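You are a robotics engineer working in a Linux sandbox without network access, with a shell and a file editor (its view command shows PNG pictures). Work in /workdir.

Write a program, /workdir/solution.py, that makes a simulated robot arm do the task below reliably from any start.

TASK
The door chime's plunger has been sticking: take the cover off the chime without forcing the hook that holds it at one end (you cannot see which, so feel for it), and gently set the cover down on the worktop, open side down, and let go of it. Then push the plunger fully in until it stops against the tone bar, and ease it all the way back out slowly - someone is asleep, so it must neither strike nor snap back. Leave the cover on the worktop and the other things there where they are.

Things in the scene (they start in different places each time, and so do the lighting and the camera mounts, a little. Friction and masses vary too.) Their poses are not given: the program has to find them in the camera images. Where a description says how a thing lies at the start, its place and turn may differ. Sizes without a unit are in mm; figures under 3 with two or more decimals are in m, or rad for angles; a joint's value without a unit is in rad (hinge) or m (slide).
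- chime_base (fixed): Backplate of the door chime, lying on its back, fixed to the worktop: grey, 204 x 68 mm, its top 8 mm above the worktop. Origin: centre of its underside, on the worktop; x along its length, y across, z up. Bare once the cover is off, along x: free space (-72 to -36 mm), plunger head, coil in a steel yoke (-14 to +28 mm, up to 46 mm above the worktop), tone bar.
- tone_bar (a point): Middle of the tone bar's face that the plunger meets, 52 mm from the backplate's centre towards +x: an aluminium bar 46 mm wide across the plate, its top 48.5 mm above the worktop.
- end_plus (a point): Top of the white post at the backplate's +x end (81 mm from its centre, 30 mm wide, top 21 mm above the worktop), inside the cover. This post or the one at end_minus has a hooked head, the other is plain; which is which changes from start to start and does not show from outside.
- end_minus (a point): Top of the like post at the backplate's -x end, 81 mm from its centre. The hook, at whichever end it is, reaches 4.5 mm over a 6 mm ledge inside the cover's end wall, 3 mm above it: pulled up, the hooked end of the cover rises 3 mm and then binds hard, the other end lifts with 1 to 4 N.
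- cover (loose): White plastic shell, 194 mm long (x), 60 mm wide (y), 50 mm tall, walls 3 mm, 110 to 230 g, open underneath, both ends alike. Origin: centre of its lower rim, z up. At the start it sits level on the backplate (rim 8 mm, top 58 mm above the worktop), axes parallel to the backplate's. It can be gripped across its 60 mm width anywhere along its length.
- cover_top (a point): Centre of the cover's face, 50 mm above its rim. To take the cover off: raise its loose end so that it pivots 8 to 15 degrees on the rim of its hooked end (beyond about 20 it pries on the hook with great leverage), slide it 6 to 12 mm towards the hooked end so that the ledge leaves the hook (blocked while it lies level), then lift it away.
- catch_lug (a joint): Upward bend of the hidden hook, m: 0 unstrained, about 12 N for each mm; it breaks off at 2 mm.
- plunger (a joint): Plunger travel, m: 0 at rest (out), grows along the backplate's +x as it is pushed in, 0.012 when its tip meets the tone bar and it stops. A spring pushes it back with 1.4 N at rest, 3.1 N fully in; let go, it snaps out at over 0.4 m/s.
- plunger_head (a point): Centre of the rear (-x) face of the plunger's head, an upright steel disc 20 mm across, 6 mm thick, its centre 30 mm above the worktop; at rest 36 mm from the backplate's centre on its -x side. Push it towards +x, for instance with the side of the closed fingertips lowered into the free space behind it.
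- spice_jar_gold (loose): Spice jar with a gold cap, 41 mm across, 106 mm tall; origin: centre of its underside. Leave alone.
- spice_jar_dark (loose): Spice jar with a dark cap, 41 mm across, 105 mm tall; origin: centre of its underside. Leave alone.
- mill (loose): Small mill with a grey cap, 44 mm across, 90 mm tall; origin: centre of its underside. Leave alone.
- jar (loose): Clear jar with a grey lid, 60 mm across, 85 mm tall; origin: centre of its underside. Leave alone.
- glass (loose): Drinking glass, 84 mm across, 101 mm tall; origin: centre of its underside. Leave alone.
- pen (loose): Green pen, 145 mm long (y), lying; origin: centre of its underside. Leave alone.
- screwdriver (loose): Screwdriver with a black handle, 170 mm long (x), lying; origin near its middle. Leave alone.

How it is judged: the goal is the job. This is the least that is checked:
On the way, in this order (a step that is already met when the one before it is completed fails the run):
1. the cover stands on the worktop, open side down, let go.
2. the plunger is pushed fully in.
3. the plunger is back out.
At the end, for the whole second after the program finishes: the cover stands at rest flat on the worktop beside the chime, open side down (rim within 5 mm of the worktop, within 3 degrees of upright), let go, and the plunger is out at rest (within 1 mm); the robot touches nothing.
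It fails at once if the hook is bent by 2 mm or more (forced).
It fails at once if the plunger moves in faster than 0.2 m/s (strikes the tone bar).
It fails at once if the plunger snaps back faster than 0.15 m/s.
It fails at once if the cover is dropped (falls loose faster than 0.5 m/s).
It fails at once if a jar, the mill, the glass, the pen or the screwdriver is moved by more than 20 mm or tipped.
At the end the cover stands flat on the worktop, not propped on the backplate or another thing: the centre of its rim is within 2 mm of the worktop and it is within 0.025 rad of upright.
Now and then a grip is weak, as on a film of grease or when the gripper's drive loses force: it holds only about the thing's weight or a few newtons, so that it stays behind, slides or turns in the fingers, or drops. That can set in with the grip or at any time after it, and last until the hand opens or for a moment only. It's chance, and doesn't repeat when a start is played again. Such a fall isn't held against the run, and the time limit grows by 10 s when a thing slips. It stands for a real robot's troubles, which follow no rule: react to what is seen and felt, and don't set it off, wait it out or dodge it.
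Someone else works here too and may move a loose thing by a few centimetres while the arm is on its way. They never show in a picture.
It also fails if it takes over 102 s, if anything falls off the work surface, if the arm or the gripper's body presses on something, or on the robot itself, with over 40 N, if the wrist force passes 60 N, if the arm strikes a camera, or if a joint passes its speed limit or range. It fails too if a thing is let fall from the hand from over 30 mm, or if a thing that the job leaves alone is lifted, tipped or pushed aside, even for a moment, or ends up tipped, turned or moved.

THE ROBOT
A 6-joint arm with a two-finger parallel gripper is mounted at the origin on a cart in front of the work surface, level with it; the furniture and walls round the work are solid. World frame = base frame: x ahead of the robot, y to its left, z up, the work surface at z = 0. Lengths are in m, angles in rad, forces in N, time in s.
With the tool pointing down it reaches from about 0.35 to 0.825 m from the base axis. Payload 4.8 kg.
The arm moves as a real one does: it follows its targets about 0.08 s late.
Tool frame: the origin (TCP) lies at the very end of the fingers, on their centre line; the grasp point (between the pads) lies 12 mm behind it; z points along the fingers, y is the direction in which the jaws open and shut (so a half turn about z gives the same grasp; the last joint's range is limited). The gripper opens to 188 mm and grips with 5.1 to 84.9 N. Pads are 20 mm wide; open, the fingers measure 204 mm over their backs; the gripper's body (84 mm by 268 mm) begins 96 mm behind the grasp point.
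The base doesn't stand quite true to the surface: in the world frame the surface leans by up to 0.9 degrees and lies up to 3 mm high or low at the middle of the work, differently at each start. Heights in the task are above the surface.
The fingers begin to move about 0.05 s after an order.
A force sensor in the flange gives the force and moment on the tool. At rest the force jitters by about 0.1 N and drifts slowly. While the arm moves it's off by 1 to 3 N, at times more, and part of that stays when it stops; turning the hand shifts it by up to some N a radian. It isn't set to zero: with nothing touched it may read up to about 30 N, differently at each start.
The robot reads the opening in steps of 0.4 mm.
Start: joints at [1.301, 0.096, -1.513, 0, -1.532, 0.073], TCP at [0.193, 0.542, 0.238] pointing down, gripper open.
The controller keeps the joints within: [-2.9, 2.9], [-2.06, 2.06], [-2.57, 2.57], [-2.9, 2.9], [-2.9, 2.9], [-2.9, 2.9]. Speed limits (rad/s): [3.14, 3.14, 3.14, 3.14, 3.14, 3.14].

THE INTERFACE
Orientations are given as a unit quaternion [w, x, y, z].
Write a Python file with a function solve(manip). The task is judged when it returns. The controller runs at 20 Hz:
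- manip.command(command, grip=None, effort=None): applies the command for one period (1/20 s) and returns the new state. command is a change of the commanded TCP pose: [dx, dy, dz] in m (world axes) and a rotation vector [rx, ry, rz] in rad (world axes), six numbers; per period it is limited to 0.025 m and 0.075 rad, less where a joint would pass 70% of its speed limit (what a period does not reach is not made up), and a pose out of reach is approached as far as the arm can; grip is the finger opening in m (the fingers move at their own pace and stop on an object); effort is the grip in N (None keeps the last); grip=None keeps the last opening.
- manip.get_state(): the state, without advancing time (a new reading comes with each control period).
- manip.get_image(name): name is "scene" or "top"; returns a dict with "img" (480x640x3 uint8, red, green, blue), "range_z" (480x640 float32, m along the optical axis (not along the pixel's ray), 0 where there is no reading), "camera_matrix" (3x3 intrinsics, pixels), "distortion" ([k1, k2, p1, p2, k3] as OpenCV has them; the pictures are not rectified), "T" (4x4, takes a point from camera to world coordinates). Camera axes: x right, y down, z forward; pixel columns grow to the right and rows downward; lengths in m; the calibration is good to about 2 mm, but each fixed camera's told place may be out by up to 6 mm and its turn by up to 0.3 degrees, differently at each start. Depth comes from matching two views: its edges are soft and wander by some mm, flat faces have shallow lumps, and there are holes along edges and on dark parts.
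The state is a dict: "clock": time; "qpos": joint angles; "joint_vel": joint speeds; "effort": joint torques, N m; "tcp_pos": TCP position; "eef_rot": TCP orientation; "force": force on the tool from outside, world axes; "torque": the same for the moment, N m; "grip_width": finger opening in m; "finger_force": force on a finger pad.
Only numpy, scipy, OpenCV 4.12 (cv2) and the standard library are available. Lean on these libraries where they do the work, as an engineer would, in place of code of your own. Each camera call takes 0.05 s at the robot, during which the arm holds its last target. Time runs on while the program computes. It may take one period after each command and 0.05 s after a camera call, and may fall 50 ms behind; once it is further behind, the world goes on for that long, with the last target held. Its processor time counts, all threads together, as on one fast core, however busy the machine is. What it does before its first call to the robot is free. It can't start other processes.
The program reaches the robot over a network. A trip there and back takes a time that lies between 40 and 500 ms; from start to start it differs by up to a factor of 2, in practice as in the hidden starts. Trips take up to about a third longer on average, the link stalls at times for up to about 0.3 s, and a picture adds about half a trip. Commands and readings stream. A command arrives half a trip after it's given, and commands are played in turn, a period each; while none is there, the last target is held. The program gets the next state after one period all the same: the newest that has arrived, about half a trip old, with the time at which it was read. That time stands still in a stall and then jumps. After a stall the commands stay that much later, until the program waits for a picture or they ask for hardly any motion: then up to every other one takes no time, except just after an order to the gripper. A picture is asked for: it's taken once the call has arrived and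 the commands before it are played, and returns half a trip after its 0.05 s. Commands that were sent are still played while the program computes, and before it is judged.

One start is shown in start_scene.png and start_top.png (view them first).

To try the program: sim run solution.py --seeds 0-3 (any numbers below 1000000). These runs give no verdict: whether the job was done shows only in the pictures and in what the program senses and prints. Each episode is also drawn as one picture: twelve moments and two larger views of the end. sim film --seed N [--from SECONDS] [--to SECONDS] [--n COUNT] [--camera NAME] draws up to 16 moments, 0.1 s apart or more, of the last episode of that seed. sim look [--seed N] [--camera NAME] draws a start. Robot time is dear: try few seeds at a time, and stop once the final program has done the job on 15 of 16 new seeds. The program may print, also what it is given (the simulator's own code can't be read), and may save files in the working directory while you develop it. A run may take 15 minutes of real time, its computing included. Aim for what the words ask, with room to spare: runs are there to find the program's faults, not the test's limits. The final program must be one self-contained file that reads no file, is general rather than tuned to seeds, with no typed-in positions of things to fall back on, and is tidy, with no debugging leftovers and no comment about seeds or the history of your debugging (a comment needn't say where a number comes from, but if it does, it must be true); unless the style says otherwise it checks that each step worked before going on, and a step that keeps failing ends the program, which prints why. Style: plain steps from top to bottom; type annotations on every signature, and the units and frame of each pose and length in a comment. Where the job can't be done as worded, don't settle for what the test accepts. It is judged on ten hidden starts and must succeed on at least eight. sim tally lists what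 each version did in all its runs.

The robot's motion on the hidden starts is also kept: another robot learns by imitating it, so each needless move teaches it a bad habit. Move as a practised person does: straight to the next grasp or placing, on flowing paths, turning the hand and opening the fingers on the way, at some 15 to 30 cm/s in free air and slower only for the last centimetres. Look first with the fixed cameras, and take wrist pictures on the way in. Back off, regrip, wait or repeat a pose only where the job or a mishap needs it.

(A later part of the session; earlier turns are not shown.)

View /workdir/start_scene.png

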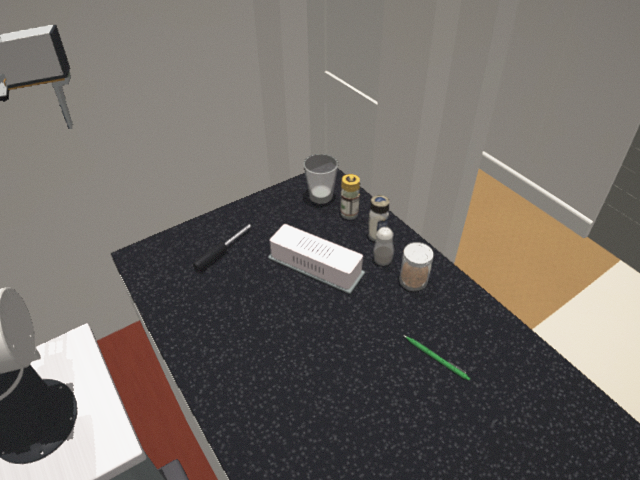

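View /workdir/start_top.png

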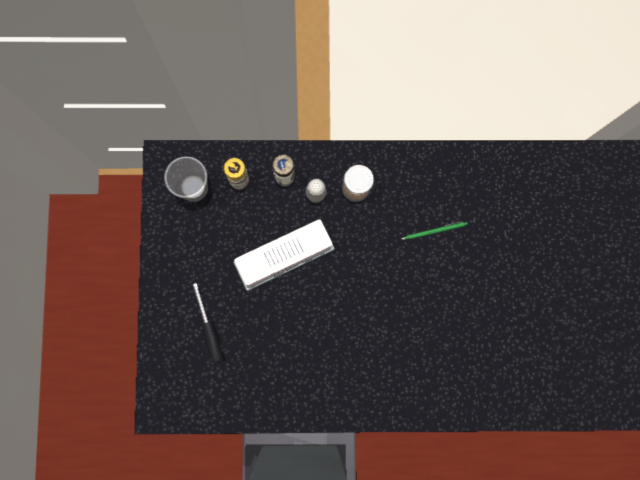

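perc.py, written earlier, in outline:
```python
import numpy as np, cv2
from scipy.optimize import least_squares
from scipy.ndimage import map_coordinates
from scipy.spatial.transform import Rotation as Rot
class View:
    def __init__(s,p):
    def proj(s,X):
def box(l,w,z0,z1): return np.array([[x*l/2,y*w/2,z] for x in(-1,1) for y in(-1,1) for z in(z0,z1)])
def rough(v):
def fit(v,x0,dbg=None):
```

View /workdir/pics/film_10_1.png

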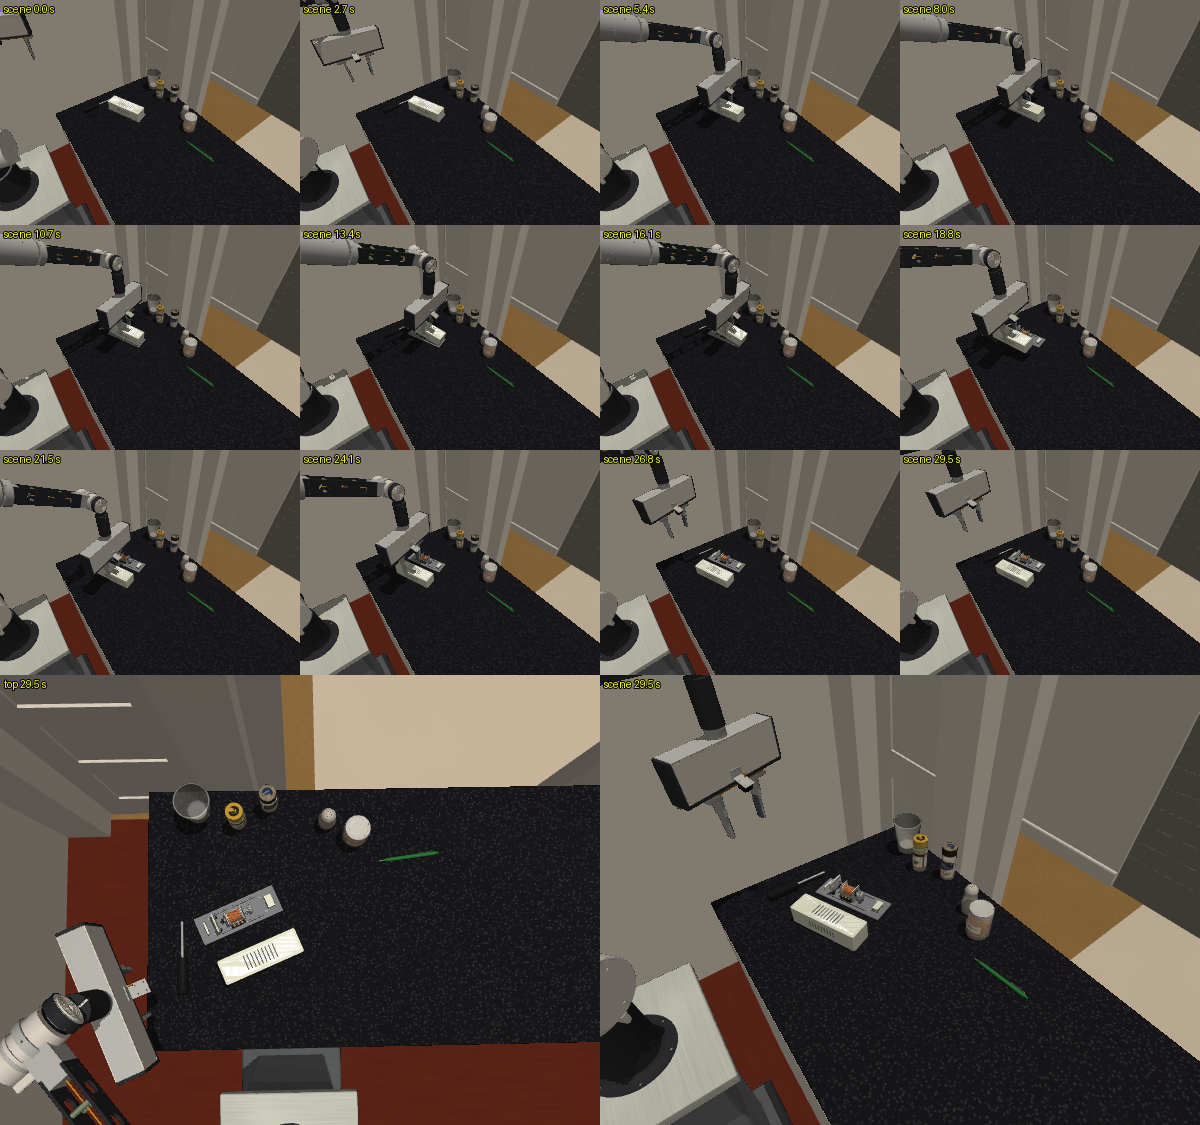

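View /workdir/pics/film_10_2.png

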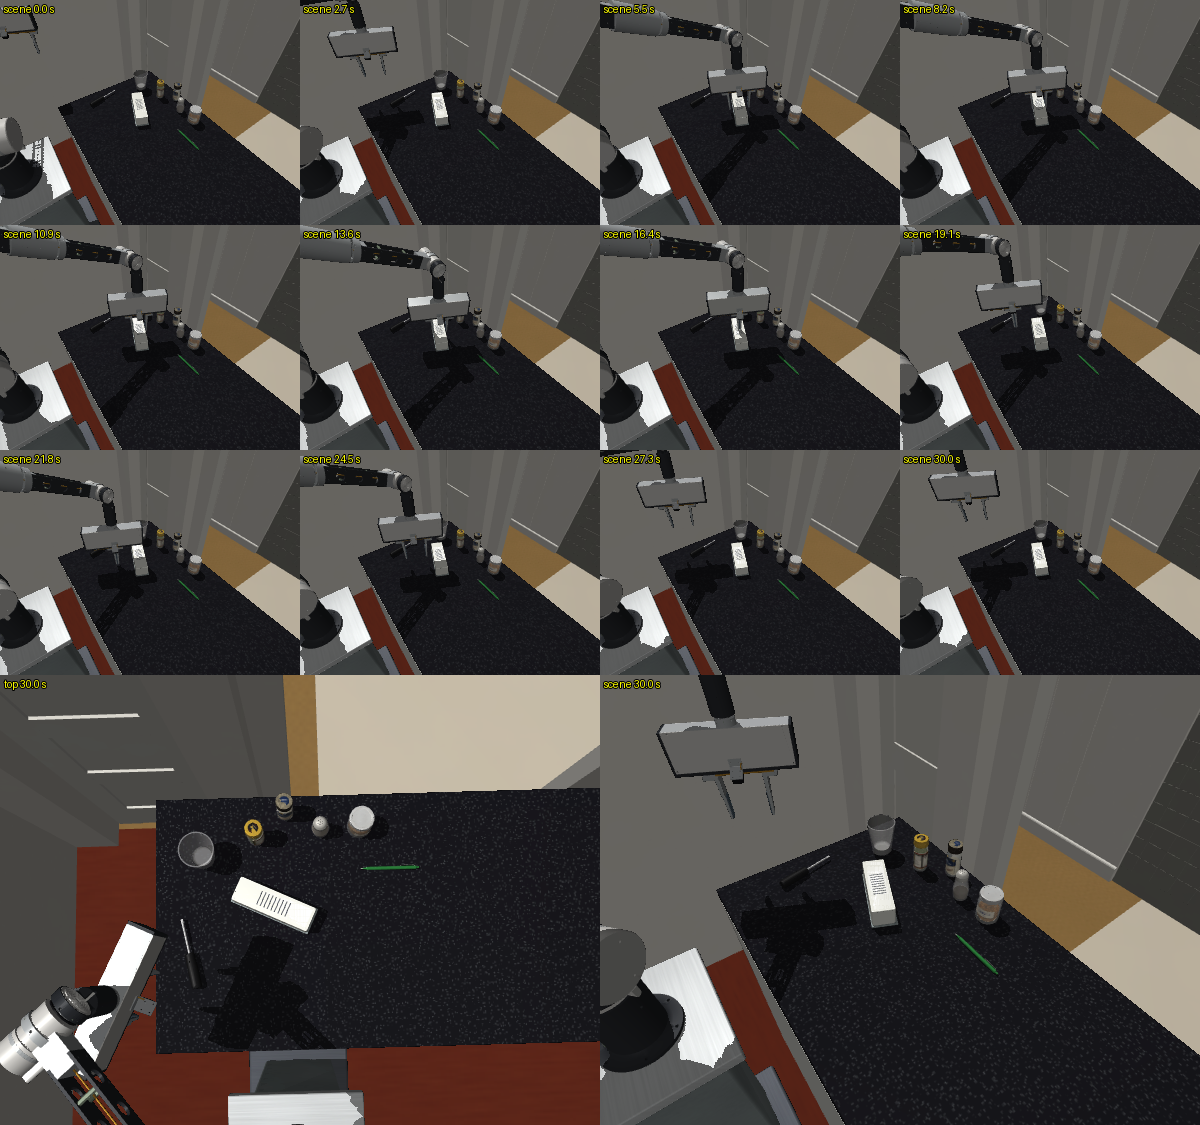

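```bash
cd /workdir; python3 - <<'E'
import pickle,cv2,numpy as np
from perc import *
log,pics,x,z=pickle.load(open('logs/e2_0.565.pkl','rb'))
rows=[]
for c in('top','scene'):
  r=[];r2=[]
  for n in('pivot','placed','above','away'):
    p=pics[n][c];v=View(p);u,w=v.proj(np.array([[x[0],x[1],.02]]))[0].astype(int)
    r.append(cv2.resize(p['img'][w-50:w+50,u-65:u+65,::-1],None,fx=3,fy=3,interpolation=cv2.INTER_CUBIC))
    h=cv2.applyColorMap((np.clip((v.H+.005)/.07,0,1)*255).astype('u1'),cv2.COLORMAP_JET);h[~v.ok]=0;h=cv2.resize(h,None,fx=2,fy=2,interpolation=0)
    r2.append(cv2.resize(h[w-50:w+50,u-65:u+65],None,fx=3,fy=3,interpolation=0))
  rows+=[np.hstack(r),np.hstack(r2)]
cv2.imwrite('/tmp/a.png',np.vstack(rows))
E
```

View /tmp/a.png

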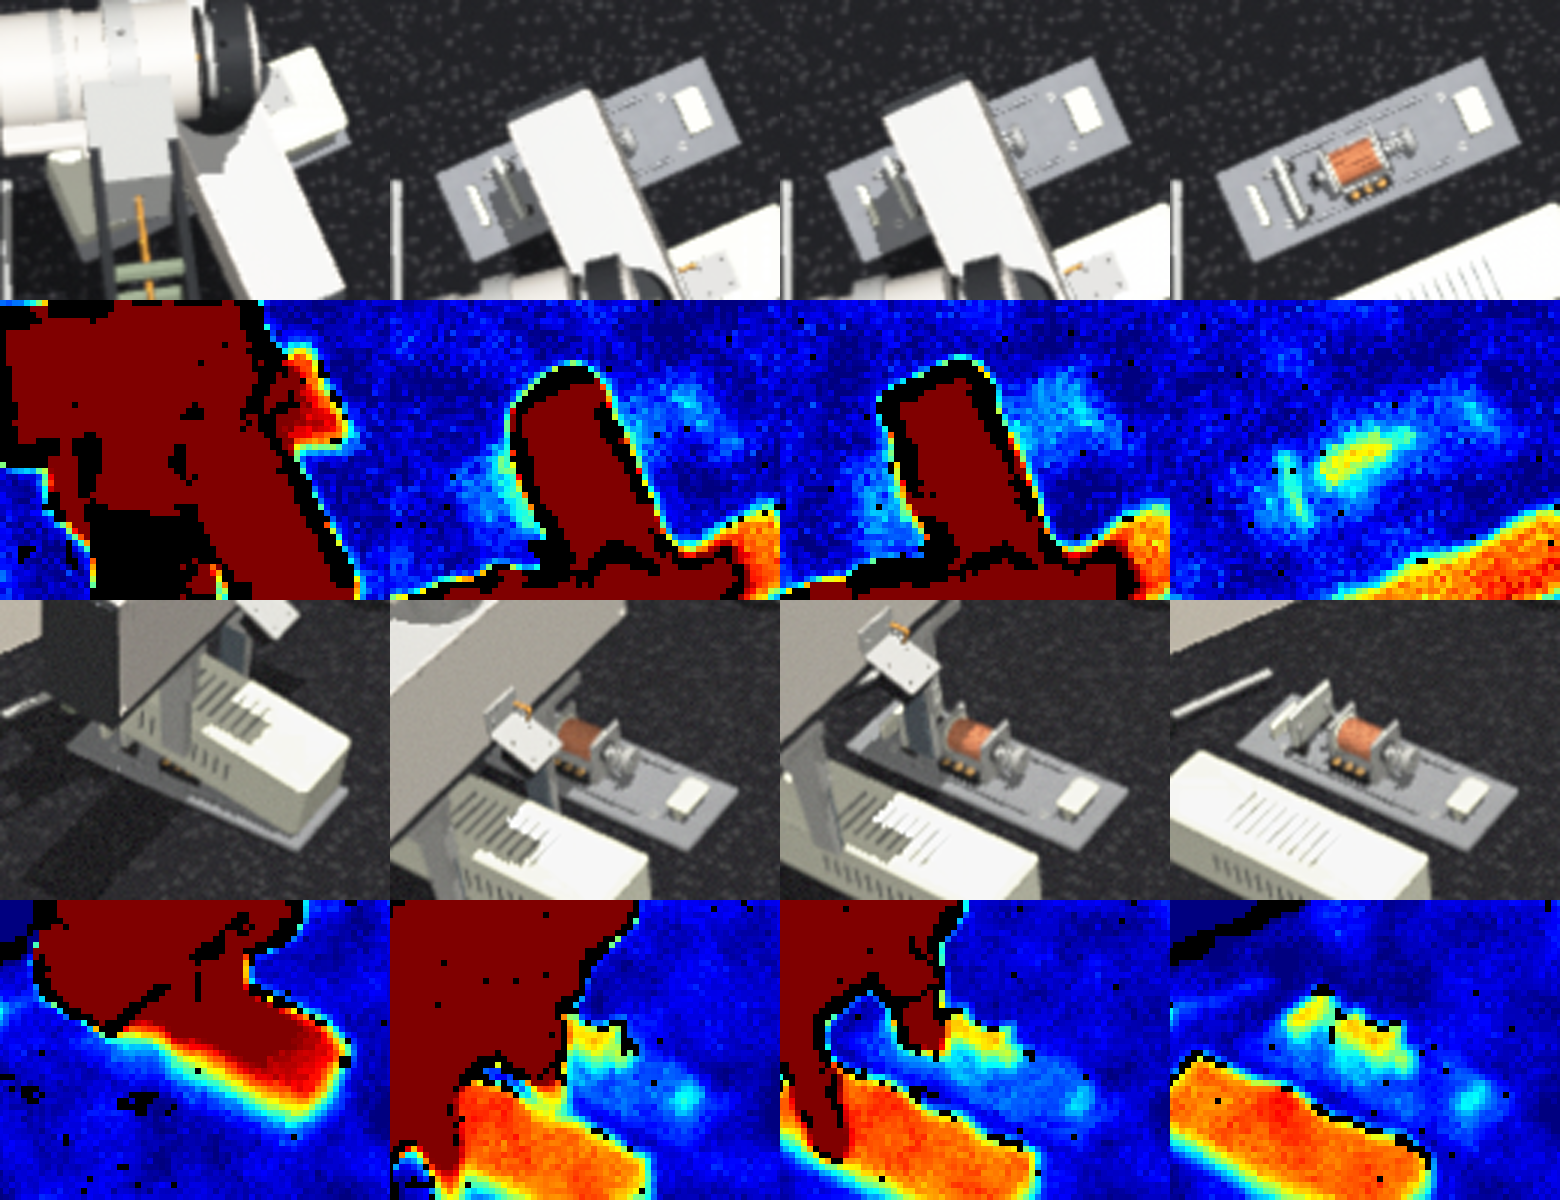

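```bash
cd /workdir; python3 - <<'E'
import pickle,cv2,numpy as np
from perc import *
ims=[]
for f,n in(('0.565','away'),('0.598','away'),('0.565','placed'),('0.598','placed')):
  log,pics,x,z=pickle.load(open(f'logs/e2_{f}.pkl','rb'))
  s=pics[n]['s'];R=Rot.from_quat(s['eef_rot'],scalar_first=True)
  im=np.zeros((400,1200,3),'u1')
  for c,col in(('top',(0,255,0)),('scene',(0,200,255))):
    p=pics[n][c];K=p['camera_matrix'];zz=p['range_z'];v,u=np.mgrid[:480,:640]
    nn=cv2.undistortPoints(np.stack([u,v],-1).reshape(-1,1,2).astype('f4'),K,np.array(p['distortion'])).reshape(480,640,2)
    P=(np.dstack([nn*zz[...,None],zz])@p['T'][:3,:3].T+p['T'][:3,3])[zz>0]
    if n=='away':
      Q=R.inv().apply(P-s['tcp_pos']);Q=Q[(abs(Q[:,0])<.15)&(abs(Q[:,1])<.15)&(Q[:,2]<.02)&(Q[:,2]>-.2)]
      for k in(0,1):
        U=(Q[:,k]*1800+300+600*k).astype(int);V=(Q[:,2]*1800+362).astype(int);im[V,U]=col
    else:
      az=np.arctan2(s['tcp_pos'][1],s['tcp_pos'][0]);Q=Rot.from_euler('z',-az).apply(P-s['tcp_pos']);Q=Q[(abs(Q[:,0])<.49)&(abs(Q[:,1])<.25)&(Q[:,2]>.09)&(Q[:,2]<.66)]
      for k in(0,1):
        U=(Q[:,k]*600+300+600*k).astype(int);V=(399-Q[:,2]*600).astype(int);im[V,U]=col
  g=36 if n=='away' else 60
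  for k in range(-8,9):
    for o in(300,900):
      if abs(k*g)<300: im[::4,o+k*g]=(90,90,90) if k else (255,255,255)
  for k in range(11):
    V=(362 if n=='away' else 399)-k*g
    if V>=0: im[V,::4]=90
  ims.append(im)
cv2.imwrite('/tmp/a.png',np.vstack(ims))
E
for s in 6 7 8 9 10 11 12 13 14 15 16 17; do sim look --seed $s --camera top; done
```

View /tmp/a.png

```text
picture: /workdir/pics/look_1.png
picture: /workdir/pics/look_2.png
picture: /workdir/pics/look_3.png
picture: /workdir/pics/look_4.png
picture: /workdir/pics/look_5.png
picture: /workdir/pics/look_6.png
picture: /workdir/pics/look_7.png
picture: /workdir/pics/look_8.png
picture: /workdir/pics/look_9.png
picture: /workdir/pics/look_10.png
picture: /workdir/pics/look_11.png
picture: /workdir/pics/look_12.png
```

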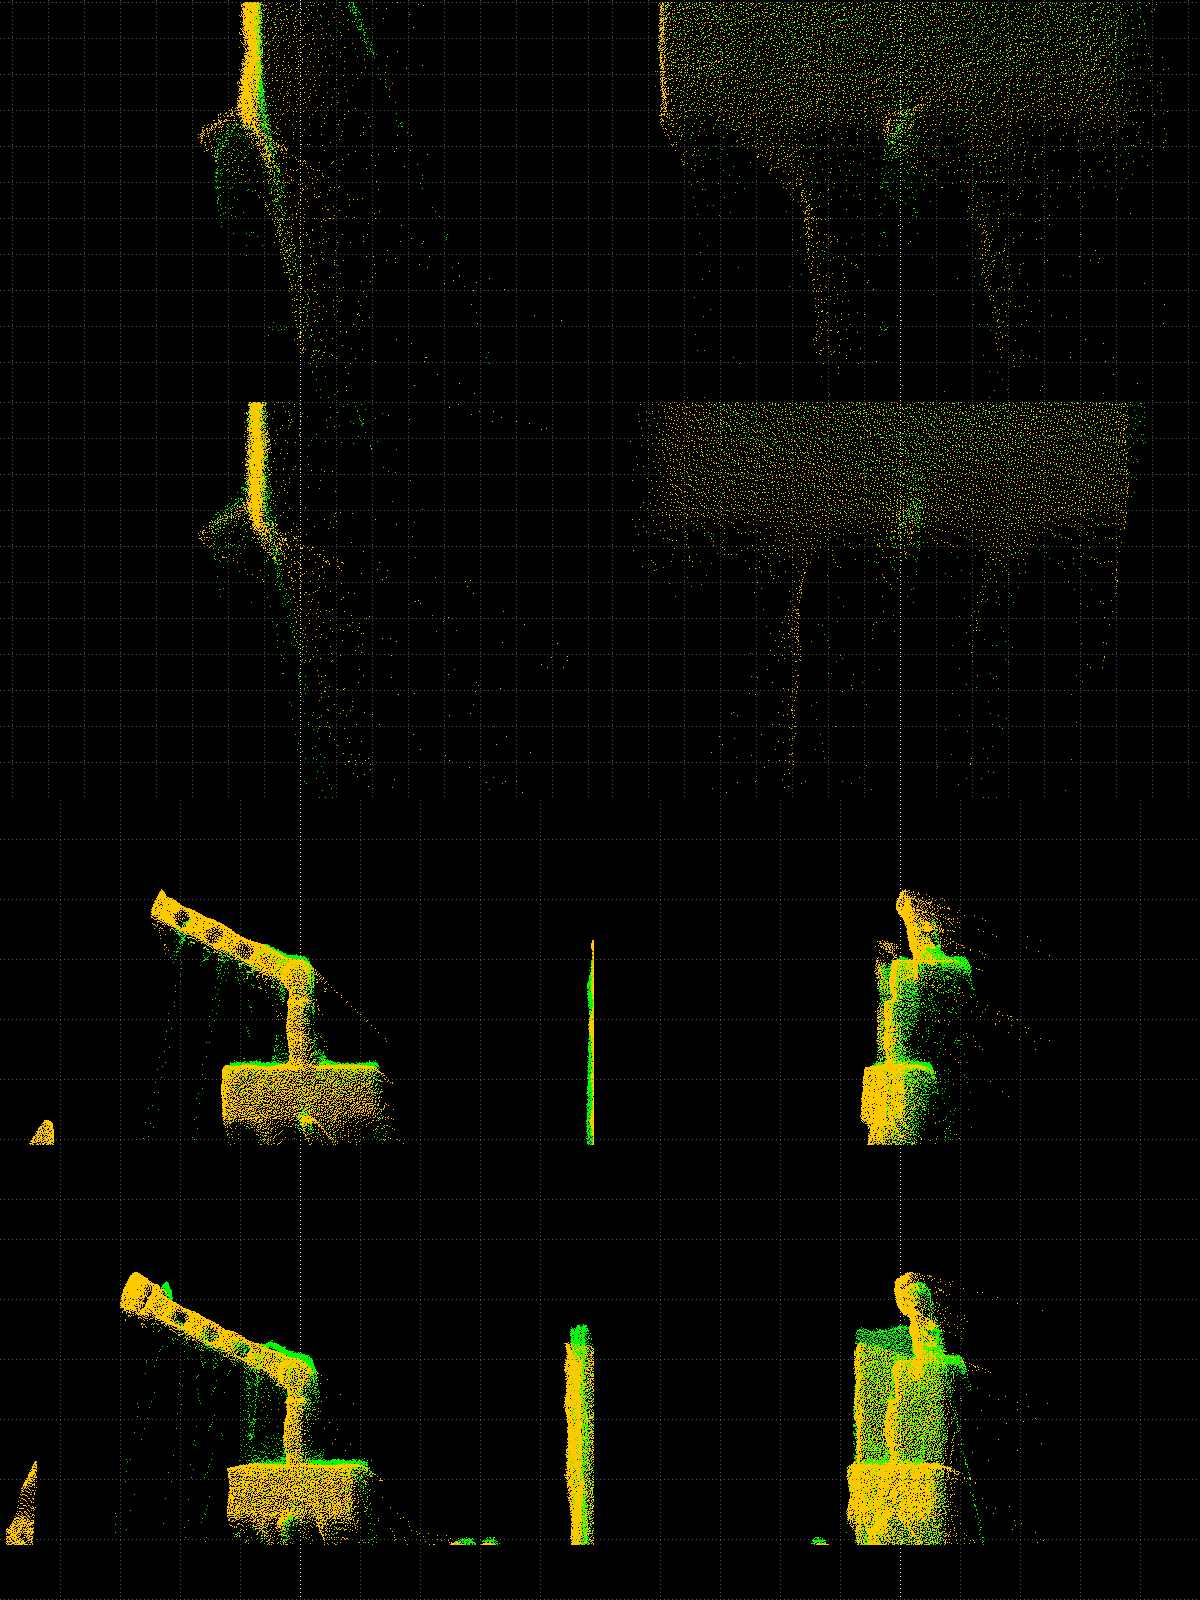

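```bash
cd /workdir; python3 - <<'E'
import cv2,numpy as np
L=[cv2.imread(f'pics/look_{i}.png') for i in range(1,13)];print(L[0].shape)
L=[l[110:450,120:520] for l in L]
cv2.imwrite('/tmp/a.png',np.vstack([np.hstack(L[i:i+4]) for i in(0,4,8)]))
E
```

View /tmp/a.png

```text
(480, 640, 3)
```

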